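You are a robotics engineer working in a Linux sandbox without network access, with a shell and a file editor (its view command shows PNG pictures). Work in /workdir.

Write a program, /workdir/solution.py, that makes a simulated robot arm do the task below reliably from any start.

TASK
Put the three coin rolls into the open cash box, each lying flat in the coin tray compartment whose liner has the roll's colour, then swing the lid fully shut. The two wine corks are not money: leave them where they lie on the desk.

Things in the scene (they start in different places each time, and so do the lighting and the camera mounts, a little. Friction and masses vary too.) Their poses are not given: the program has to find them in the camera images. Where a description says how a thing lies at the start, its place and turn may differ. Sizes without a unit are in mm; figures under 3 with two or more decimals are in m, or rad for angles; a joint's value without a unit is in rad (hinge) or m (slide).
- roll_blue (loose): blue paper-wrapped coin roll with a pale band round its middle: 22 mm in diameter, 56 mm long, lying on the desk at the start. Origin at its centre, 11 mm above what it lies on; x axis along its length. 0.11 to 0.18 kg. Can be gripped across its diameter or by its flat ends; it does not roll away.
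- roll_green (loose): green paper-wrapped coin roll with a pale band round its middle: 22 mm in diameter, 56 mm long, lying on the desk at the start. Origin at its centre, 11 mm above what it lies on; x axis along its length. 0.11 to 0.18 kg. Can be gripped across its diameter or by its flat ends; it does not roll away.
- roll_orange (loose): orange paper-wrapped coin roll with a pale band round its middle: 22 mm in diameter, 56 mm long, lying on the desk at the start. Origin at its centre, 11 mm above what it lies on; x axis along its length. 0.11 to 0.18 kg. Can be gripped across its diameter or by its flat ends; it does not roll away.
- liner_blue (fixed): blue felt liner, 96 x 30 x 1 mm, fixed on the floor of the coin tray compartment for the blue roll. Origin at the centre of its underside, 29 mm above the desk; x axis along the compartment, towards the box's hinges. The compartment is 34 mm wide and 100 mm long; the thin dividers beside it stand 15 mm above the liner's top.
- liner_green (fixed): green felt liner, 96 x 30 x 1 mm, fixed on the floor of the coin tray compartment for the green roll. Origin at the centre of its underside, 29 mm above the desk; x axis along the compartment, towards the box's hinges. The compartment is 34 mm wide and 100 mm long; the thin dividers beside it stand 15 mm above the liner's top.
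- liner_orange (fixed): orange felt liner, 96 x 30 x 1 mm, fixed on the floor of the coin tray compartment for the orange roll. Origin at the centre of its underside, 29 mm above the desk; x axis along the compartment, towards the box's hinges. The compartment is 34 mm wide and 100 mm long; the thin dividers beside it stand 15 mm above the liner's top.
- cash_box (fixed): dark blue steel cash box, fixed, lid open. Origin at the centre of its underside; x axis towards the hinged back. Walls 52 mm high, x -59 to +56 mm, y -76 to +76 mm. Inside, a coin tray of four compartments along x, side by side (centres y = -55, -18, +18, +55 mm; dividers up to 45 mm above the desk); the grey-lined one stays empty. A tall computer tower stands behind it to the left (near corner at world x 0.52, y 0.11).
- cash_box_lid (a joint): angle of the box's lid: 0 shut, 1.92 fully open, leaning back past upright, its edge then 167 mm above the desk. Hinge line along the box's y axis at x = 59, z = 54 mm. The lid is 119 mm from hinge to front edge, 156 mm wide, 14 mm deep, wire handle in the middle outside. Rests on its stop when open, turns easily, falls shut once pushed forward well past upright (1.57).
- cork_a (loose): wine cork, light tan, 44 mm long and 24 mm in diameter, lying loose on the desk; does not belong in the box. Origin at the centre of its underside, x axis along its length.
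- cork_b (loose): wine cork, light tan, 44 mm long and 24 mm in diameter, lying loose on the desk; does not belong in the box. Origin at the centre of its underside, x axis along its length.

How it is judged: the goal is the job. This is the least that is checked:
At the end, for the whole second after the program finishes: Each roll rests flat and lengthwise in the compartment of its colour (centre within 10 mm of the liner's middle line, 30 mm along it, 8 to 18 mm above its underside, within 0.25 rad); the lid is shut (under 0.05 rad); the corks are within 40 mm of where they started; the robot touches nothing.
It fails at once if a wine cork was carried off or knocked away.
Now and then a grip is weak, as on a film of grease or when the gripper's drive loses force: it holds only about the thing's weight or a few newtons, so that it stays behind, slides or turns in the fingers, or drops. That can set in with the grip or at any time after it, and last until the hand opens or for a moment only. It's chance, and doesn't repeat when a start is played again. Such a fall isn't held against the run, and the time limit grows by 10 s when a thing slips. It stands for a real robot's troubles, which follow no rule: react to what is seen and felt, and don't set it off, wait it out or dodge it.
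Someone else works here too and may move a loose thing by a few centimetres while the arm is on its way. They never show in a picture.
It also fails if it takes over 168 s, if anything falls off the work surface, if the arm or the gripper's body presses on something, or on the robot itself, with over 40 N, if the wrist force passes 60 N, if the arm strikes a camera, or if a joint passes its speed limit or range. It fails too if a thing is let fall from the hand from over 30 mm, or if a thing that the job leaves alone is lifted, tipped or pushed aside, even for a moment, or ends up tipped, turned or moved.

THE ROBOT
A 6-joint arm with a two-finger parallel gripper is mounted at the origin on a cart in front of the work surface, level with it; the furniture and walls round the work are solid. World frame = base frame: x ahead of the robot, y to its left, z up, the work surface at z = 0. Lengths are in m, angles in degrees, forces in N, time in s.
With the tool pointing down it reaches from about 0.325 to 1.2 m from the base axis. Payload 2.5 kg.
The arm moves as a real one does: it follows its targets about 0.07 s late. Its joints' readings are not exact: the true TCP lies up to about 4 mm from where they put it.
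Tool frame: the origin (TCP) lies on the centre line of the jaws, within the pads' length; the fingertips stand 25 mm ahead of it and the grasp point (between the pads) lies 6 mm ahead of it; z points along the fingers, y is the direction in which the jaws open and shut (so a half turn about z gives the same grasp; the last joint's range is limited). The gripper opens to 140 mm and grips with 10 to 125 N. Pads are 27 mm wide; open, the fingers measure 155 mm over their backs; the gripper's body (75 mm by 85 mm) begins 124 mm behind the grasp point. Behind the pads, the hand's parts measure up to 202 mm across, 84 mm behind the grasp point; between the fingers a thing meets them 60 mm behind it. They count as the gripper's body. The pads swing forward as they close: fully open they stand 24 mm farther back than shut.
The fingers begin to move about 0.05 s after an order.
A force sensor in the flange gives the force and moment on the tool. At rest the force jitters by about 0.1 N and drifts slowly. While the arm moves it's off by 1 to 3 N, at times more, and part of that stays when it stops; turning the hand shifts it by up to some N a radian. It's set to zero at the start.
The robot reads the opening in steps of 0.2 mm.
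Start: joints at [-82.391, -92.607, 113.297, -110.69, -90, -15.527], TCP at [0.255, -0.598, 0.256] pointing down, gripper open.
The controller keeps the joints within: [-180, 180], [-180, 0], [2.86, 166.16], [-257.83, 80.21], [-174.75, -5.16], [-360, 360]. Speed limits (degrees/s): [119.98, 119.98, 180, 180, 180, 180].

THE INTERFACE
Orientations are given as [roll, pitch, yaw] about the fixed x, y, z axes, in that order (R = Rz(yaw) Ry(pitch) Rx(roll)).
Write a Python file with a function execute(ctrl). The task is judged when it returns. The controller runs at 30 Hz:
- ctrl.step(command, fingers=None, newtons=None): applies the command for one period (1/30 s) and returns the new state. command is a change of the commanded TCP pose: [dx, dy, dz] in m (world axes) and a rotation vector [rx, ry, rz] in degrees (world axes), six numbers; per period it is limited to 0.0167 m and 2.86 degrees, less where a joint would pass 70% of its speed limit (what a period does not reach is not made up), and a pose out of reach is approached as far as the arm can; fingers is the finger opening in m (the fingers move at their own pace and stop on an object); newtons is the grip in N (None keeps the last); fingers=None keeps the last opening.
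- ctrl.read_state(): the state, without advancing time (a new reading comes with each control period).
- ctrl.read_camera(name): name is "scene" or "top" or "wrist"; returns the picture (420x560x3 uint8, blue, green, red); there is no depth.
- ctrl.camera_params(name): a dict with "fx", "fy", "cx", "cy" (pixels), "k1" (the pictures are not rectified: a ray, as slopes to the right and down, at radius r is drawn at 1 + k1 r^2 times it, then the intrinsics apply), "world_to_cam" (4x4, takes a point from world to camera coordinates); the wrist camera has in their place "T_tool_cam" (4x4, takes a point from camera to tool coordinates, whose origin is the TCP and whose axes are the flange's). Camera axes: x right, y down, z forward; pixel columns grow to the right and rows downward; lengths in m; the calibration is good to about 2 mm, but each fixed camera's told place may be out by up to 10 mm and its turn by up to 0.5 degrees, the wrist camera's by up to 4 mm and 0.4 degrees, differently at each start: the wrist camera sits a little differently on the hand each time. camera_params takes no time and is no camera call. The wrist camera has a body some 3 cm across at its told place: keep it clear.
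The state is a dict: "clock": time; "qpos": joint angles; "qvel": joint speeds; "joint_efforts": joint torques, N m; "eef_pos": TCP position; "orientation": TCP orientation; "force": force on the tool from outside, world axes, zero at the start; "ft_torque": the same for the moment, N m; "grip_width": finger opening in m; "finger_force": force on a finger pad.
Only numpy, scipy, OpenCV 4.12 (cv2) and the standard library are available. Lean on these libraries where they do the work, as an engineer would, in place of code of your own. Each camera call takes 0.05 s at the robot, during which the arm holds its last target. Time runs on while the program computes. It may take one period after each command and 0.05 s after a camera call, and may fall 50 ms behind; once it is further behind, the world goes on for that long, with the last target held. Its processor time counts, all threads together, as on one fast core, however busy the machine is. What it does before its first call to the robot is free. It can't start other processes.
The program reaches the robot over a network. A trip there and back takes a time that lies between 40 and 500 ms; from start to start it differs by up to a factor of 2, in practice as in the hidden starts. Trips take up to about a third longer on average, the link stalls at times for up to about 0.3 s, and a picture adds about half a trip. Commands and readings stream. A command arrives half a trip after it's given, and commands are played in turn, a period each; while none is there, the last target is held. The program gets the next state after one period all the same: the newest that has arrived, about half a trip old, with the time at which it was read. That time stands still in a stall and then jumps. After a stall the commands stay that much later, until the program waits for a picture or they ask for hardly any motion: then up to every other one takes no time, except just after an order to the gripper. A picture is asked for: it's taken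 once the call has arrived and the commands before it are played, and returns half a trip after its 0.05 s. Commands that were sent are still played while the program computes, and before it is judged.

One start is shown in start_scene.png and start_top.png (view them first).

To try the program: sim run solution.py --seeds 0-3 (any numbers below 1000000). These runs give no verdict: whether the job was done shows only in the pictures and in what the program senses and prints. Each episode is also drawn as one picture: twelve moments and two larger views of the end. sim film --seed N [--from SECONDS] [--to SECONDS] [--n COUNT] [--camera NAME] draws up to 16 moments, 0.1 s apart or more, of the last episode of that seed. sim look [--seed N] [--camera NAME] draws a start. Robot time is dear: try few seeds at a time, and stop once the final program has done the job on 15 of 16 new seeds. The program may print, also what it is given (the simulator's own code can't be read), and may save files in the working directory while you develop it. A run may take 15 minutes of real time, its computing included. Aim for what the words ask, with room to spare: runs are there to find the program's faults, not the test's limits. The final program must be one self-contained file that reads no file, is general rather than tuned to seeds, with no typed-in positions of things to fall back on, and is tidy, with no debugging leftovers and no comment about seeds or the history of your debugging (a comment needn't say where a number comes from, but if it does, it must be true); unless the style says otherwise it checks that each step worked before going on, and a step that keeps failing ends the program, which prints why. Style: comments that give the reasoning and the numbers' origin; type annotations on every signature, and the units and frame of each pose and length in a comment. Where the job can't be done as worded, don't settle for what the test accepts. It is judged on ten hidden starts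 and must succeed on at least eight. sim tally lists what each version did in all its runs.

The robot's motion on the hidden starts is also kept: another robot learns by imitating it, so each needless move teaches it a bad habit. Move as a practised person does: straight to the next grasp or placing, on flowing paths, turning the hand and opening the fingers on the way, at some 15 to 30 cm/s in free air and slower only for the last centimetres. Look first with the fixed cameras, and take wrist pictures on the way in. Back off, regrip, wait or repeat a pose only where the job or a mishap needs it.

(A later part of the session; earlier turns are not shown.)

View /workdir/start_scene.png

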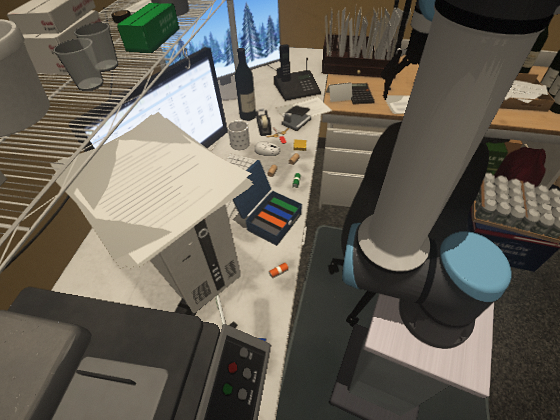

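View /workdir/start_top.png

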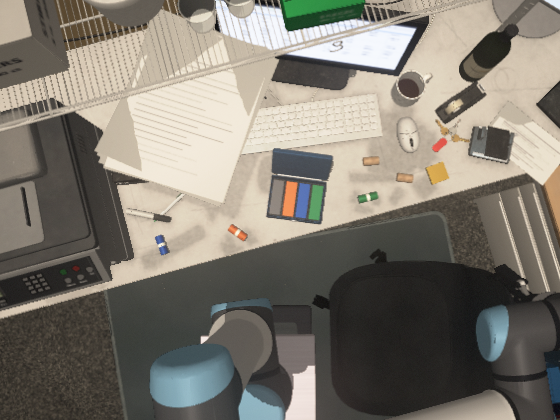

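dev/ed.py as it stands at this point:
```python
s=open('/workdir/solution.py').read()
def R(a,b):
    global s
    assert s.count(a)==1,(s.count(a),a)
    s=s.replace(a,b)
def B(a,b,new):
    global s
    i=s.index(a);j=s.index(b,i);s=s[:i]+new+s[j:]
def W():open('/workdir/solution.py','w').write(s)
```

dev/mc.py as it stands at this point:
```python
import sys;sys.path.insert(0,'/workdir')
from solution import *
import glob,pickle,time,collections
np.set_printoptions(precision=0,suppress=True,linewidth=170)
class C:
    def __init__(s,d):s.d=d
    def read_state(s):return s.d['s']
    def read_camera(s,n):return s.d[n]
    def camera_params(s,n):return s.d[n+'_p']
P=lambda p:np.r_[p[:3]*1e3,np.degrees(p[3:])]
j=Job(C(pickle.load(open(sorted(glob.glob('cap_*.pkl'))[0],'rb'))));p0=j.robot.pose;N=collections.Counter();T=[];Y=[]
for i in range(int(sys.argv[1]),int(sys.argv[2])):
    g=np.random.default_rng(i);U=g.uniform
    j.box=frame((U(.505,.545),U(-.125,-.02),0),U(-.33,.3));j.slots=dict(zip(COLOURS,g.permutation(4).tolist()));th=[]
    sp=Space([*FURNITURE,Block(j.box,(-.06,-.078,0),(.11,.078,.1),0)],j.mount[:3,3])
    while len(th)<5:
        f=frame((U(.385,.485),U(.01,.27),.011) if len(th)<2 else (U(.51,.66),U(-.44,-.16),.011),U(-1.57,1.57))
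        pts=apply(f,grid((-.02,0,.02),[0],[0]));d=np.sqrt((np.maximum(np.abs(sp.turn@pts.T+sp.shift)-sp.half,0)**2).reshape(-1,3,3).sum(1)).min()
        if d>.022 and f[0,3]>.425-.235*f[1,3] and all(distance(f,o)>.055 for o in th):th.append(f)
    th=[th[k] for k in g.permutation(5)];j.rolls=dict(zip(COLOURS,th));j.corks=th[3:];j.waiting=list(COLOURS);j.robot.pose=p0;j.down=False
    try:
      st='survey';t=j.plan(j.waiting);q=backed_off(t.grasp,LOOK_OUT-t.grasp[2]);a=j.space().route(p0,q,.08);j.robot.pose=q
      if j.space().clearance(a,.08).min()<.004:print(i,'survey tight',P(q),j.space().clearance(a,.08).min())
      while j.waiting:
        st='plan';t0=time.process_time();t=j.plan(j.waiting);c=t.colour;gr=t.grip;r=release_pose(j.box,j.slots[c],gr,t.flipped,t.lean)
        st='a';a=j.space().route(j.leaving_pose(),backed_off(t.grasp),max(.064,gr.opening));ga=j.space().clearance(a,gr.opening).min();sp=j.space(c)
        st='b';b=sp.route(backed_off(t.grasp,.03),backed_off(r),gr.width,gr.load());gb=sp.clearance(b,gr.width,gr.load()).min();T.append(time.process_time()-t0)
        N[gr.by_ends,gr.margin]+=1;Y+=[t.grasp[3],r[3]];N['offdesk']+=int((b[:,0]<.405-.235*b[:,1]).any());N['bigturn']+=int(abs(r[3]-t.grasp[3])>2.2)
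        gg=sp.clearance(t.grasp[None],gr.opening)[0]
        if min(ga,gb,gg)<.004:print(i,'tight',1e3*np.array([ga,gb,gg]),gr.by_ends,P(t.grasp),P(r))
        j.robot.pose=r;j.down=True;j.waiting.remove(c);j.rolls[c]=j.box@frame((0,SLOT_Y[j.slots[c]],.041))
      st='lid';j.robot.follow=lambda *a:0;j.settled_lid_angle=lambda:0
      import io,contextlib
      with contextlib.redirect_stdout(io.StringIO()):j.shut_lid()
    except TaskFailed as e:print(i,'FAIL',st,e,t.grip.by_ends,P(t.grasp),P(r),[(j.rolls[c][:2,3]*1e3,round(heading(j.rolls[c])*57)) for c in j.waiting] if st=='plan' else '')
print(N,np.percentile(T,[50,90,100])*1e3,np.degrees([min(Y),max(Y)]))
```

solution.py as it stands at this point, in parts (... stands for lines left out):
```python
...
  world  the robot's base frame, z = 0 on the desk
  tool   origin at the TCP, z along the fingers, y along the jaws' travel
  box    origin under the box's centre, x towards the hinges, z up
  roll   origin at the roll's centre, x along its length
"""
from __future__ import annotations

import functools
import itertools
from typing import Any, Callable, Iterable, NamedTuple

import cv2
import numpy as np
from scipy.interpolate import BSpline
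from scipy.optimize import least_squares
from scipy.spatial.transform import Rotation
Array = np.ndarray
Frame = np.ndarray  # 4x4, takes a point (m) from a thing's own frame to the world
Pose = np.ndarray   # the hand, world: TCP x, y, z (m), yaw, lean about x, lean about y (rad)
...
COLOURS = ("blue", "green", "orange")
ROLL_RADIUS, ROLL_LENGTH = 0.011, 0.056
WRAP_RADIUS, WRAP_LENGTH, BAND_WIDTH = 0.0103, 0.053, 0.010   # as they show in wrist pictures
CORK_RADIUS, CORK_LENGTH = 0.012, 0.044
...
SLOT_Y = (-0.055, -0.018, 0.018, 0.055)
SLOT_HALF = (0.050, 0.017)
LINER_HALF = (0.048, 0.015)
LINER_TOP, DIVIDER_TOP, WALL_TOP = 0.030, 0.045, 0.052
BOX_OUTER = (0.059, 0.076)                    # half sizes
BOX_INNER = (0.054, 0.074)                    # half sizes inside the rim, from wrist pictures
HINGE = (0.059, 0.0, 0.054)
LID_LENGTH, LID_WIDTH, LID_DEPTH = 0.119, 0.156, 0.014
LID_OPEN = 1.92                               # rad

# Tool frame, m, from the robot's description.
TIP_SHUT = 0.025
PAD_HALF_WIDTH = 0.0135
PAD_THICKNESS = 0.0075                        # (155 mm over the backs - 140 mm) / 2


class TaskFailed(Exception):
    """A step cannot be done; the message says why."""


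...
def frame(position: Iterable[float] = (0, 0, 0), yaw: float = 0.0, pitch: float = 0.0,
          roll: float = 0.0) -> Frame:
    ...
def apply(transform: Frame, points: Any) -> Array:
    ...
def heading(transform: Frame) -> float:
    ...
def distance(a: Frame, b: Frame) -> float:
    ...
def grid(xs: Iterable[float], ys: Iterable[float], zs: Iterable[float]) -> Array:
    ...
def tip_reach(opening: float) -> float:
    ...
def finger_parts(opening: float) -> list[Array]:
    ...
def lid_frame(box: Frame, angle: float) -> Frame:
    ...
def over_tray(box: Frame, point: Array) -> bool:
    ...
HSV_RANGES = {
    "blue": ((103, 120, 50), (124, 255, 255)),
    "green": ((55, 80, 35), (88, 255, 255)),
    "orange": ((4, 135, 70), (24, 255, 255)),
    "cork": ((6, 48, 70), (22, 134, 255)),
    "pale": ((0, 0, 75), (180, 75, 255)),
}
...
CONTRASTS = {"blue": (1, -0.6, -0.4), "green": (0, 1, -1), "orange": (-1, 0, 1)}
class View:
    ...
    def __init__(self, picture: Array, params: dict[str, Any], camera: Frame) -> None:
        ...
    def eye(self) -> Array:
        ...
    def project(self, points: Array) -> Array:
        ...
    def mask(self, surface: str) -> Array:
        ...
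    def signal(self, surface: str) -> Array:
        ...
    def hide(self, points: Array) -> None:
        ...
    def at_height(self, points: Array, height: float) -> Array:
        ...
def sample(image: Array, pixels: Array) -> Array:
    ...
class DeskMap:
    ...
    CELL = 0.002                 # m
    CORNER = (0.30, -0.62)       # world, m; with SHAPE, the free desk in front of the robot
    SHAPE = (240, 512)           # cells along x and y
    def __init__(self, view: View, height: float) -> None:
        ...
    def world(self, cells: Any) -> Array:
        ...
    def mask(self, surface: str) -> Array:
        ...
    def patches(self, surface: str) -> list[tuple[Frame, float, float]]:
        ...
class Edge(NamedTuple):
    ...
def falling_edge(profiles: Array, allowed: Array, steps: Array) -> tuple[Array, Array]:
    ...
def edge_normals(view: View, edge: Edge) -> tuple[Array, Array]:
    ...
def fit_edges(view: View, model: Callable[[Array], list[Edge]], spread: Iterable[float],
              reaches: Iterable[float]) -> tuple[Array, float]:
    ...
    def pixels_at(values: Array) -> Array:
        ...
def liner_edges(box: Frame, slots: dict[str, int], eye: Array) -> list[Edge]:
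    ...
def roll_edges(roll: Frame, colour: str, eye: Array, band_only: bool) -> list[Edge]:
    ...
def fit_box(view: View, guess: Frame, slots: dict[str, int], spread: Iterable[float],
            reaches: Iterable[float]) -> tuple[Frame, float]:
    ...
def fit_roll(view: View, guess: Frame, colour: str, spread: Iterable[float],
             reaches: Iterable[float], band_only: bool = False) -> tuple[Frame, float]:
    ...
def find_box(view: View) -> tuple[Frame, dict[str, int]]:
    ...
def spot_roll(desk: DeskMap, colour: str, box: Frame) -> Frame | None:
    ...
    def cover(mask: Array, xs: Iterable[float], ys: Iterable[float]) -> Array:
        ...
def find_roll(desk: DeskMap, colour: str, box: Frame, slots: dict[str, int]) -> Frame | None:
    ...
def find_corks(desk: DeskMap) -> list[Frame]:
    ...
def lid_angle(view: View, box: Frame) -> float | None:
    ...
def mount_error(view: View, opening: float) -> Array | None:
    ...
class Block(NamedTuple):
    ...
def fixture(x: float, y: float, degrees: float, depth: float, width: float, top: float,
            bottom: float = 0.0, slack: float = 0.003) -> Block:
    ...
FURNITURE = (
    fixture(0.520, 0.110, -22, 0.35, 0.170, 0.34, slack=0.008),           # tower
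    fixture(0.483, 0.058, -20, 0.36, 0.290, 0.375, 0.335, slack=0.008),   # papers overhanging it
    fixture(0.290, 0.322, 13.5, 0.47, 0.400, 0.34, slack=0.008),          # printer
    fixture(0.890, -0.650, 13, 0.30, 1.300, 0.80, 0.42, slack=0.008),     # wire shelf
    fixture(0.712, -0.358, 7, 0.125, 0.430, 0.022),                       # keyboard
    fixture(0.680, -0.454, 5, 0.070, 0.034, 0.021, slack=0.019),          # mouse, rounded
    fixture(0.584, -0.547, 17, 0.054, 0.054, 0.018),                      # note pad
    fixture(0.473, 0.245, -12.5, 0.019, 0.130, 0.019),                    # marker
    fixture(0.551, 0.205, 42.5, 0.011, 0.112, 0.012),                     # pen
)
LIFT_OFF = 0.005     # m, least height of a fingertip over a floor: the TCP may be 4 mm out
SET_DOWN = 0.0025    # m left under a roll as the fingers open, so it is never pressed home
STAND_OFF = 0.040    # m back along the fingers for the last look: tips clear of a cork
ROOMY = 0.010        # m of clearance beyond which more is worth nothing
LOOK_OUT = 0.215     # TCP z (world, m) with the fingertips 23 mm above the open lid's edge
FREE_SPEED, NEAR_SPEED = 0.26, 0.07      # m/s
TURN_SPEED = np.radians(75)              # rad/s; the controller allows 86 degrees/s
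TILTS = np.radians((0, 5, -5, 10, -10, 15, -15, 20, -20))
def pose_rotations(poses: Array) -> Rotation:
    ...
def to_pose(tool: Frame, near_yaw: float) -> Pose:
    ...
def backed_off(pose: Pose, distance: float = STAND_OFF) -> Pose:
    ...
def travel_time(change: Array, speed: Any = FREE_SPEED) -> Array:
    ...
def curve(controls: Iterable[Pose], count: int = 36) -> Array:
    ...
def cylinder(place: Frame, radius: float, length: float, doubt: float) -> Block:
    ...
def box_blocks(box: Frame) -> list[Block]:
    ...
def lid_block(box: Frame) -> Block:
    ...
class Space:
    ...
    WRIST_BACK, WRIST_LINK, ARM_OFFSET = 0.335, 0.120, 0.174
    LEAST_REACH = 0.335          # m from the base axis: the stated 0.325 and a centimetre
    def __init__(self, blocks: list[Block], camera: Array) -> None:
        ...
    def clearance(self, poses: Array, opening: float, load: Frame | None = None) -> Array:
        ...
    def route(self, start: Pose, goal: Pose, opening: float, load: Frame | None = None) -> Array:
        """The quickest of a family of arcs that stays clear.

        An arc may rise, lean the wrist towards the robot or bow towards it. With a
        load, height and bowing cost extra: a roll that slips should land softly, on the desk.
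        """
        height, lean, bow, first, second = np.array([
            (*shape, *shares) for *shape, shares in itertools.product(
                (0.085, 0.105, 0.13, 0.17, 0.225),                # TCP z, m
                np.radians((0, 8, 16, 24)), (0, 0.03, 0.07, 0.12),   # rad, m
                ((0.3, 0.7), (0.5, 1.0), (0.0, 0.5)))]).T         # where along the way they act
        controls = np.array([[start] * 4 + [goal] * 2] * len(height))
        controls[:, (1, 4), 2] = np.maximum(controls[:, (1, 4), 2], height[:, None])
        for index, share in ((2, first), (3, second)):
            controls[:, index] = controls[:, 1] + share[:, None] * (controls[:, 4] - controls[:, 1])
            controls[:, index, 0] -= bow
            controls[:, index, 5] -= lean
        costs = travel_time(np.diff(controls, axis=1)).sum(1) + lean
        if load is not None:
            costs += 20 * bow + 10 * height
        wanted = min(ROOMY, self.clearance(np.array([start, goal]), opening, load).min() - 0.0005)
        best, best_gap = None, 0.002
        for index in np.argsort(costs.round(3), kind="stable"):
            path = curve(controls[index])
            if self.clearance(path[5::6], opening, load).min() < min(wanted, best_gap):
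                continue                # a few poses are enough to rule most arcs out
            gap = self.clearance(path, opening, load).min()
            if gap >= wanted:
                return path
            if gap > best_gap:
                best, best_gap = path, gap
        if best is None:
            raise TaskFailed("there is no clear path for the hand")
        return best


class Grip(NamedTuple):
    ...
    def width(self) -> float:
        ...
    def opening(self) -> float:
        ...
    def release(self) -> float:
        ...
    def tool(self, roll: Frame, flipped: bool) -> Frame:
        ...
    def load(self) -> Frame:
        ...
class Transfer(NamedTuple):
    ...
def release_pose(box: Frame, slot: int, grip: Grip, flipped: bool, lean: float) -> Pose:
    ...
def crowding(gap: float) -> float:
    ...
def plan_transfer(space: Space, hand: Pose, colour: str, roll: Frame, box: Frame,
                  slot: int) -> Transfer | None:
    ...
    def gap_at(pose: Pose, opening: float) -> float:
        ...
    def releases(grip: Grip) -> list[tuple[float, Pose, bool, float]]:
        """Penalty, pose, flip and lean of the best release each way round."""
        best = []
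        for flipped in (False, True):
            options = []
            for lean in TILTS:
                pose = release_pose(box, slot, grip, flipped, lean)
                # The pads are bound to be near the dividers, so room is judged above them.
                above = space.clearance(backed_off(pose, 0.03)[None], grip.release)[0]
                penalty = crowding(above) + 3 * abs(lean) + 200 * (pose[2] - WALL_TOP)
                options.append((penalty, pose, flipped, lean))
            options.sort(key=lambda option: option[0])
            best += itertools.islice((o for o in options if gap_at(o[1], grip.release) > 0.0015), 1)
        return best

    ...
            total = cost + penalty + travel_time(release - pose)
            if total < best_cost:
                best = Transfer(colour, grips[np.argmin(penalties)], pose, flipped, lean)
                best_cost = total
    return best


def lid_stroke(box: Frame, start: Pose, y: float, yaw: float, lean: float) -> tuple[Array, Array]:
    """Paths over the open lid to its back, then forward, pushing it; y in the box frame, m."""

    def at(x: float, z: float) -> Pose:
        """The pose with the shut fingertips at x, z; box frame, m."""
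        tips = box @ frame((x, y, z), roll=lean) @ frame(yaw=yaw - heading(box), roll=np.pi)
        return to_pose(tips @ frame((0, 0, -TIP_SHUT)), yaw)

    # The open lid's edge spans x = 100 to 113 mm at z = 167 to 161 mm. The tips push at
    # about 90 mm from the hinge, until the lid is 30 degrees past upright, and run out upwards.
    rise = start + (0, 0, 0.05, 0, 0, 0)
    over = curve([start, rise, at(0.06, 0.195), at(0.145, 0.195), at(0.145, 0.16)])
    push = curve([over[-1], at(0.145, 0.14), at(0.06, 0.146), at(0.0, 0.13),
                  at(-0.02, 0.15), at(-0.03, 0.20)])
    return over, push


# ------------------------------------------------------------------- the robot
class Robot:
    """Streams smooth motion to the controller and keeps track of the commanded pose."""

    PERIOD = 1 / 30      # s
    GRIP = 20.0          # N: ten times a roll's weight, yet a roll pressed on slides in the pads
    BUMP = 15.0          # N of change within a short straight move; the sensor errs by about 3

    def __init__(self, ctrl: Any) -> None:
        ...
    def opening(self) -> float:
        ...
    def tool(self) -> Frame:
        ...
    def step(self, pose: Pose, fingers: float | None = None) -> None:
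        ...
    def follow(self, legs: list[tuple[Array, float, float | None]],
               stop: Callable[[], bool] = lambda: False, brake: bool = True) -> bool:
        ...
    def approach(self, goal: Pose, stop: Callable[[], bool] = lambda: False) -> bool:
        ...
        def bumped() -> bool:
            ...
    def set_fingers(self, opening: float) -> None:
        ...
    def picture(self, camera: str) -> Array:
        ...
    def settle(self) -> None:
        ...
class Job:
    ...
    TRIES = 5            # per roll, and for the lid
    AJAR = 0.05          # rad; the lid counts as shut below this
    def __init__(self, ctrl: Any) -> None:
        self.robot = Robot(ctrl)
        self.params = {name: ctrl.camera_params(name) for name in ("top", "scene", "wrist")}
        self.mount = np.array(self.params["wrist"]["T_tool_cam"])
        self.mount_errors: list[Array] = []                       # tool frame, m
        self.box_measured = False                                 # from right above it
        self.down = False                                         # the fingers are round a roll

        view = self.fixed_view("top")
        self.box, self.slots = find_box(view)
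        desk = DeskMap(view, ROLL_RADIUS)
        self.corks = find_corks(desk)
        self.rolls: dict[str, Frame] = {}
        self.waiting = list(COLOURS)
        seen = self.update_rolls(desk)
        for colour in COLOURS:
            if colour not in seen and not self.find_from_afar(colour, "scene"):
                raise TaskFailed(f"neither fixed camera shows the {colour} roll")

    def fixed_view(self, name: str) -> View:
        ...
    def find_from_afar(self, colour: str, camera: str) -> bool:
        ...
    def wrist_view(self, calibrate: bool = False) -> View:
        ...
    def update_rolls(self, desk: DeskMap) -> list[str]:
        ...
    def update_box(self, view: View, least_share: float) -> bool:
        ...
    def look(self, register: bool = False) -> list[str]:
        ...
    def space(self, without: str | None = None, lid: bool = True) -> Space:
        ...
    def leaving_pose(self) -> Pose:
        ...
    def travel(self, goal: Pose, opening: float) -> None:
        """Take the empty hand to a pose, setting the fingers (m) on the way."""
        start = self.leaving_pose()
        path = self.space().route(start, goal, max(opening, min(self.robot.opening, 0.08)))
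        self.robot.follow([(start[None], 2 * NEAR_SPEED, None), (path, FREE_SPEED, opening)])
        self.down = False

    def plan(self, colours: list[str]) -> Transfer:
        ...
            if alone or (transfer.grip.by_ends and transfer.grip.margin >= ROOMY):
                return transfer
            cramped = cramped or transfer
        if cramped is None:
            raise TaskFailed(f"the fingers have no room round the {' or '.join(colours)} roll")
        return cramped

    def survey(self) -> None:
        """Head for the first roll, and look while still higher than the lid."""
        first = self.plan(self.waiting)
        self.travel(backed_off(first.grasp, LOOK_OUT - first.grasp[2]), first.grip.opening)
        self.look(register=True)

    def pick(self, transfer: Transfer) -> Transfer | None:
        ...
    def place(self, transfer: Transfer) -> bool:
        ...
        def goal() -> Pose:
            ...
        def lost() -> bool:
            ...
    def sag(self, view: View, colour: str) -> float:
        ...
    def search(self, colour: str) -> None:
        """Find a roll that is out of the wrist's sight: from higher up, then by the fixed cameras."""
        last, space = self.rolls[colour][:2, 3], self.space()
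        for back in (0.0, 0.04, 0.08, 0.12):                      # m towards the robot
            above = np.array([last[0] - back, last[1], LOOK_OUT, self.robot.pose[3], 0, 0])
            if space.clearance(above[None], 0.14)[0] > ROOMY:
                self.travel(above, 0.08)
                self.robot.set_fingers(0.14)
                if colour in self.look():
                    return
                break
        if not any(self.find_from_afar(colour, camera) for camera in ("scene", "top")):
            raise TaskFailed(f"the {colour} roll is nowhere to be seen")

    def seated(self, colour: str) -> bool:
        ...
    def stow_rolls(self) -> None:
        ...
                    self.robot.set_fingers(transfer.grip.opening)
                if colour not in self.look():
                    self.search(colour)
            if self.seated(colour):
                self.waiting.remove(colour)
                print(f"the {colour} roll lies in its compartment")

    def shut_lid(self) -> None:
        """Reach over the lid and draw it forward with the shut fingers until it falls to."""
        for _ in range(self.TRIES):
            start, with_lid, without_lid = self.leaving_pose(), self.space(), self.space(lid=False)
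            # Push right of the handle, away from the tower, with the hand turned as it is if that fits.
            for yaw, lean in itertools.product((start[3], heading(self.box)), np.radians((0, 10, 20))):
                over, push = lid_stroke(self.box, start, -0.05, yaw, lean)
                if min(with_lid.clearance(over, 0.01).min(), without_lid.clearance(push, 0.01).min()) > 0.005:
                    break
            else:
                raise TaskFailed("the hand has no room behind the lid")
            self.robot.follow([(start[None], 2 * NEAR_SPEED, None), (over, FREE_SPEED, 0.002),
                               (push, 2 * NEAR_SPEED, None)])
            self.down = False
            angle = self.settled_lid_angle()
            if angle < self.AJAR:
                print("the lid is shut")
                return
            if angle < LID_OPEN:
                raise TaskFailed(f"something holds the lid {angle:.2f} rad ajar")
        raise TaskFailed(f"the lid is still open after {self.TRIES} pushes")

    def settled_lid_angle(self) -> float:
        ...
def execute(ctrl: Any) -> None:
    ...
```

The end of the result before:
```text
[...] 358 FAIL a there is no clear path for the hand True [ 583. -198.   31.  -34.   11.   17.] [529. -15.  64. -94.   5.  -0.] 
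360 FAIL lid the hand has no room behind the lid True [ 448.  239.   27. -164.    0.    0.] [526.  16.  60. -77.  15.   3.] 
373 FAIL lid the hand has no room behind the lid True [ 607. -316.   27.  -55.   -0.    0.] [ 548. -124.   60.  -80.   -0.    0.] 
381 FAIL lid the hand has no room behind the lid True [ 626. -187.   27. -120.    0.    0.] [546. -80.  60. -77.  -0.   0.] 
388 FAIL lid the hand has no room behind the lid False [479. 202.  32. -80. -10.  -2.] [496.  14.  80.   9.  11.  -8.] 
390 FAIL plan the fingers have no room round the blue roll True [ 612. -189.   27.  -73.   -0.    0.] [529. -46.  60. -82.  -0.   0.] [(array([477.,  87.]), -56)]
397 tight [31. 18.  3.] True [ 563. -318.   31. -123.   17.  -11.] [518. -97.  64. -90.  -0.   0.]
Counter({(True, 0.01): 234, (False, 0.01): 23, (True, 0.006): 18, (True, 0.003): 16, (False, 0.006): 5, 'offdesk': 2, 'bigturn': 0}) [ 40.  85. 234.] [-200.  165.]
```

```bash
cd /workdir/dev; python3 - <<'E'
from ed import *
R("        controls[:, (1, 4), 2] = np.maximum(controls[:, (1, 4), 2], height[:, None])\n",'''        for index, end in ((1, start), (4, goal)):                # rise and fall along the fingers
            controls[:, index] += np.outer(np.maximum(height - end[2], 0), backed_off(end, 1.0) - end)
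''')
R("above = space.clearance(backed_off(pose, 0.03)[None], grip.release)[0]","above = gap_at(backed_off(pose, 0.03), grip.release)")
R("                options.append((penalty, pose, flipped, lean))","""                # With the camera on the tower's side, the ways in and out are narrow.
                options.append((penalty + 1.5 * (grip.by_ends and flipped), pose, flipped, lean))""")
B("def lid_stroke","\n\n# ------------------------------------------------------------------- the robot",'''def lid_stroke(box: Frame, yaw: float, lean: float) -> tuple[Array, Array]:
    """Paths over the open lid's edge to its back, then forward, pushing it.

    The hand has the given world yaw and leans to the right by lean (rad). It also leans
    10 degrees towards the robot, which keeps the wrist from the shelf.
    """

    def at(x: float, z: float) -> Pose:
        """The pose with the shut fingertips at x, z, and to the right of the handle; box frame, m."""
        tips = (box @ frame((x, -0.055, z), pitch=np.radians(-10), roll=lean)
                @ frame(yaw=yaw - heading(box), roll=np.pi))
        return to_pose(tips @ frame((0, 0, -TIP_SHUT)), yaw)

    # The open lid's edge spans x = 100 to 113 mm at z = 167 to 161 mm. The tips push at about
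    # 90 mm from the hinge until the lid is 30 degrees past upright, and rise while it falls.
    over = curve([at(0.03, 0.16), at(0.06, 0.195), at(0.15, 0.195), at(0.15, 0.16)], 16)
    push = curve([over[-1], at(0.15, 0.14), at(0.06, 0.148), at(0.0, 0.13), at(-0.02, 0.15),
                  at(-0.03, 0.20)])
    return over, push
''')
B("    def shut_lid","            self.down = False\n            angle",'''    def plan_lid(self, start: Pose) -> tuple[Array, Array]:
        """Paths to the lid's back and pushing it, with the hand turned as it is if that fits."""
        with_lid, without_lid = self.space(), self.space(lid=False)
        camera_right = heading(self.box) - np.pi / 2
        for yaw, lean in itertools.product((start[3], camera_right), np.radians((0, 7, 14, 21))):
            over, push = lid_stroke(self.box, yaw, lean)
            if min(with_lid.clearance(over, 0.0).min(), without_lid.clearance(push, 0.0).min()) > ROOMY:
                with contextlib.suppress(TaskFailed):
                    return np.vstack([with_lid.route(start, over[0], self.robot.opening), over]), push
        raise TaskFailed("the hand has no room behind the lid")

    def shut_lid(self) -> None:
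        """Reach over the lid and draw it forward with the shut fingers until it falls to."""
        for _ in range(self.TRIES):
            start = self.leaving_pose()
            reach, push = self.plan_lid(start)
            self.robot.follow([(start[None], 2 * NEAR_SPEED, None), (reach, FREE_SPEED, 0.002),
                               (push, 2 * NEAR_SPEED, None)])
''')
R("        self.travel(backed_off(first.grasp, LOOK_OUT - first.grasp[2]), first.grip.opening)\n","        self.travel(self.look_out(first.colour, first.grasp[3], first.grip.opening), first.grip.opening)\n")
R("    def survey(",'''    def look_out(self, colour: str, yaw: float, opening: float) -> Pose:
        """A pose high over a roll at a yaw (rad), drawn towards the robot as far as it needs room."""
        x, y = self.rolls[colour][:2, 3]                          # world, m
        poses = np.array([(x - back, y, LOOK_OUT, yaw, 0, 0) for back in np.linspace(0, 0.16, 9)])
        return poses[np.minimum(self.space().clearance(poses, opening), 1.5 * ROOMY).argmax()]

    def survey(''')
B("        last, space = self.rolls","        if not any(self.find_from",'''        self.travel(self.look_out(colour, self.robot.pose[3], WIDE_OPEN), self.robot.opening)
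        self.robot.set_fingers(WIDE_OPEN)                         # out of the camera's way
        if colour in self.look():
            return
''')
R("TIP_SHUT = 0.025\n","TIP_SHUT = 0.025\nWIDE_OPEN = 0.140\n")
R("import functools","import contextlib\nimport functools")
R("        path = self.space().route(start, goal, max(","        # The fingers are only wider than 80 mm high up, where they close within 0.3 s.\n        path = self.space().route(start, goal, max(")
W()
E
sed -i 's/q=backed_off(t.grasp,LOOK_OUT-t.grasp\[2\])/q=j.look_out(t.colour,t.grasp[3],.08)/' mc.py
export OPENBLAS_NUM_THREADS=1; for k in 0 1 2 3; do python3 mc.py $((k*100)) $((k*100+100)) > mc$k.txt & done; wait; cat mc?.txt | grep -vE "tight \[ ?[0-9]+\. +([5-9]|[0-9][0-9])\. +[234]\.\]"
```

```text
85 tight [17.  4.  8.] False [ 654. -382.   30.  -34.   -0.    0.] [503. -57.  75.  -2.  -0.   0.]
92 FAIL plan the fingers have no room round the blue roll True [ 651. -277.   28.  -63.   -4.   -2.] [527. -99.  61. -96.  -0.   0.] [(array([484., 214.]), 9)]
Counter({(True, 0.01): 236, (False, 0.01): 24, (True, 0.003): 22, (True, 0.006): 14, (False, 0.003): 2, (False, 0.006): 1, 'offdesk': 0, 'bigturn': 0}) [ 39.  92. 270.] [-205.   40.]
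108 FAIL plan the fingers have no room round the green roll True [ 439.  116.   28. -158.    2.   -5.] [ 531.  -75.   61. -105.    0.    0.] [(array([ 660., -388.]), -28)]
169 tight [24. -0. 15.] False [ 643. -394.   30.  -34.   -0.    0.] [518. -96.  78.  -2. -10.   0.]
192 FAIL a there is no clear path for the hand True [ 600. -224.   31. -184.    1.   20.] [ 545.  -10.   64. -109.    5.   -2.] 
Counter({(True, 0.01): 226, (False, 0.01): 26, (True, 0.003): 24, (True, 0.006): 18, 'offdesk': 3, (False, 0.006): 3, 'bigturn': 2}) [ 38.  93. 204.] [-239.  145.]
253 FAIL a there is no clear path for the hand True [ 644. -188.   29. -159.   -4.    9.] [ 526.   -6.   62. -106.    5.   -1.] 
289 FAIL a there is no clear path for the hand True [ 655. -233.   30.  -36.    9.   12.] [537. -97.  63. -98.  -0.   0.] 
298 FAIL plan the fingers have no room round the orange roll True [ 436.   79.   29. -142.    6.   -8.] [521. -77.  62. -92.   0.   0.] [(array([ 652., -389.]), 83)]
Counter({(True, 0.01): 222, (False, 0.01): 36, (True, 0.006): 20, (True, 0.003): 13, (False, 0.003): 2, (False, 0.006): 2, 'offdesk': 1, 'bigturn': 0}) [ 40.  90. 327.] [-212.   88.]
334 FAIL a there is no clear path for the hand True [ 646. -182.   29. -184.    1.   10.] [ 514.  -99.   62. -107.    0.    0.] 
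345 tight [13.  2. 16.] False [ 644. -389.   30.  -36.   -0.    0.] [518. -33.  78.  10.  10.   2.]
352 tight [12.  4. 16.] False [ 647. -384.   30.  -61.   -0.    0.] [ 521. -117.   78.    9.  -10.   -2.]
354 FAIL plan the fingers have no room round the orange roll True [ 466.  185.   28. -198.   -2.   -5.] [ 530.  -89.   61. -102.    0.    0.] [(array([ 645., -427.]), -59)]
390 FAIL plan the fingers have no room round the blue roll True [ 612. -189.   27.  -73.   -0.    0.] [529. -46.  60. -82.  -0.   0.] [(array([477.,  87.]), -56)]
Counter({(True, 0.01): 234, (False, 0.01): 23, (True, 0.006): 18, (True, 0.003): 16, (False, 0.006): 5, 'offdesk': 3, 'bigturn': 2}) [ 39.  89. 184.] [-200.   52.]
```

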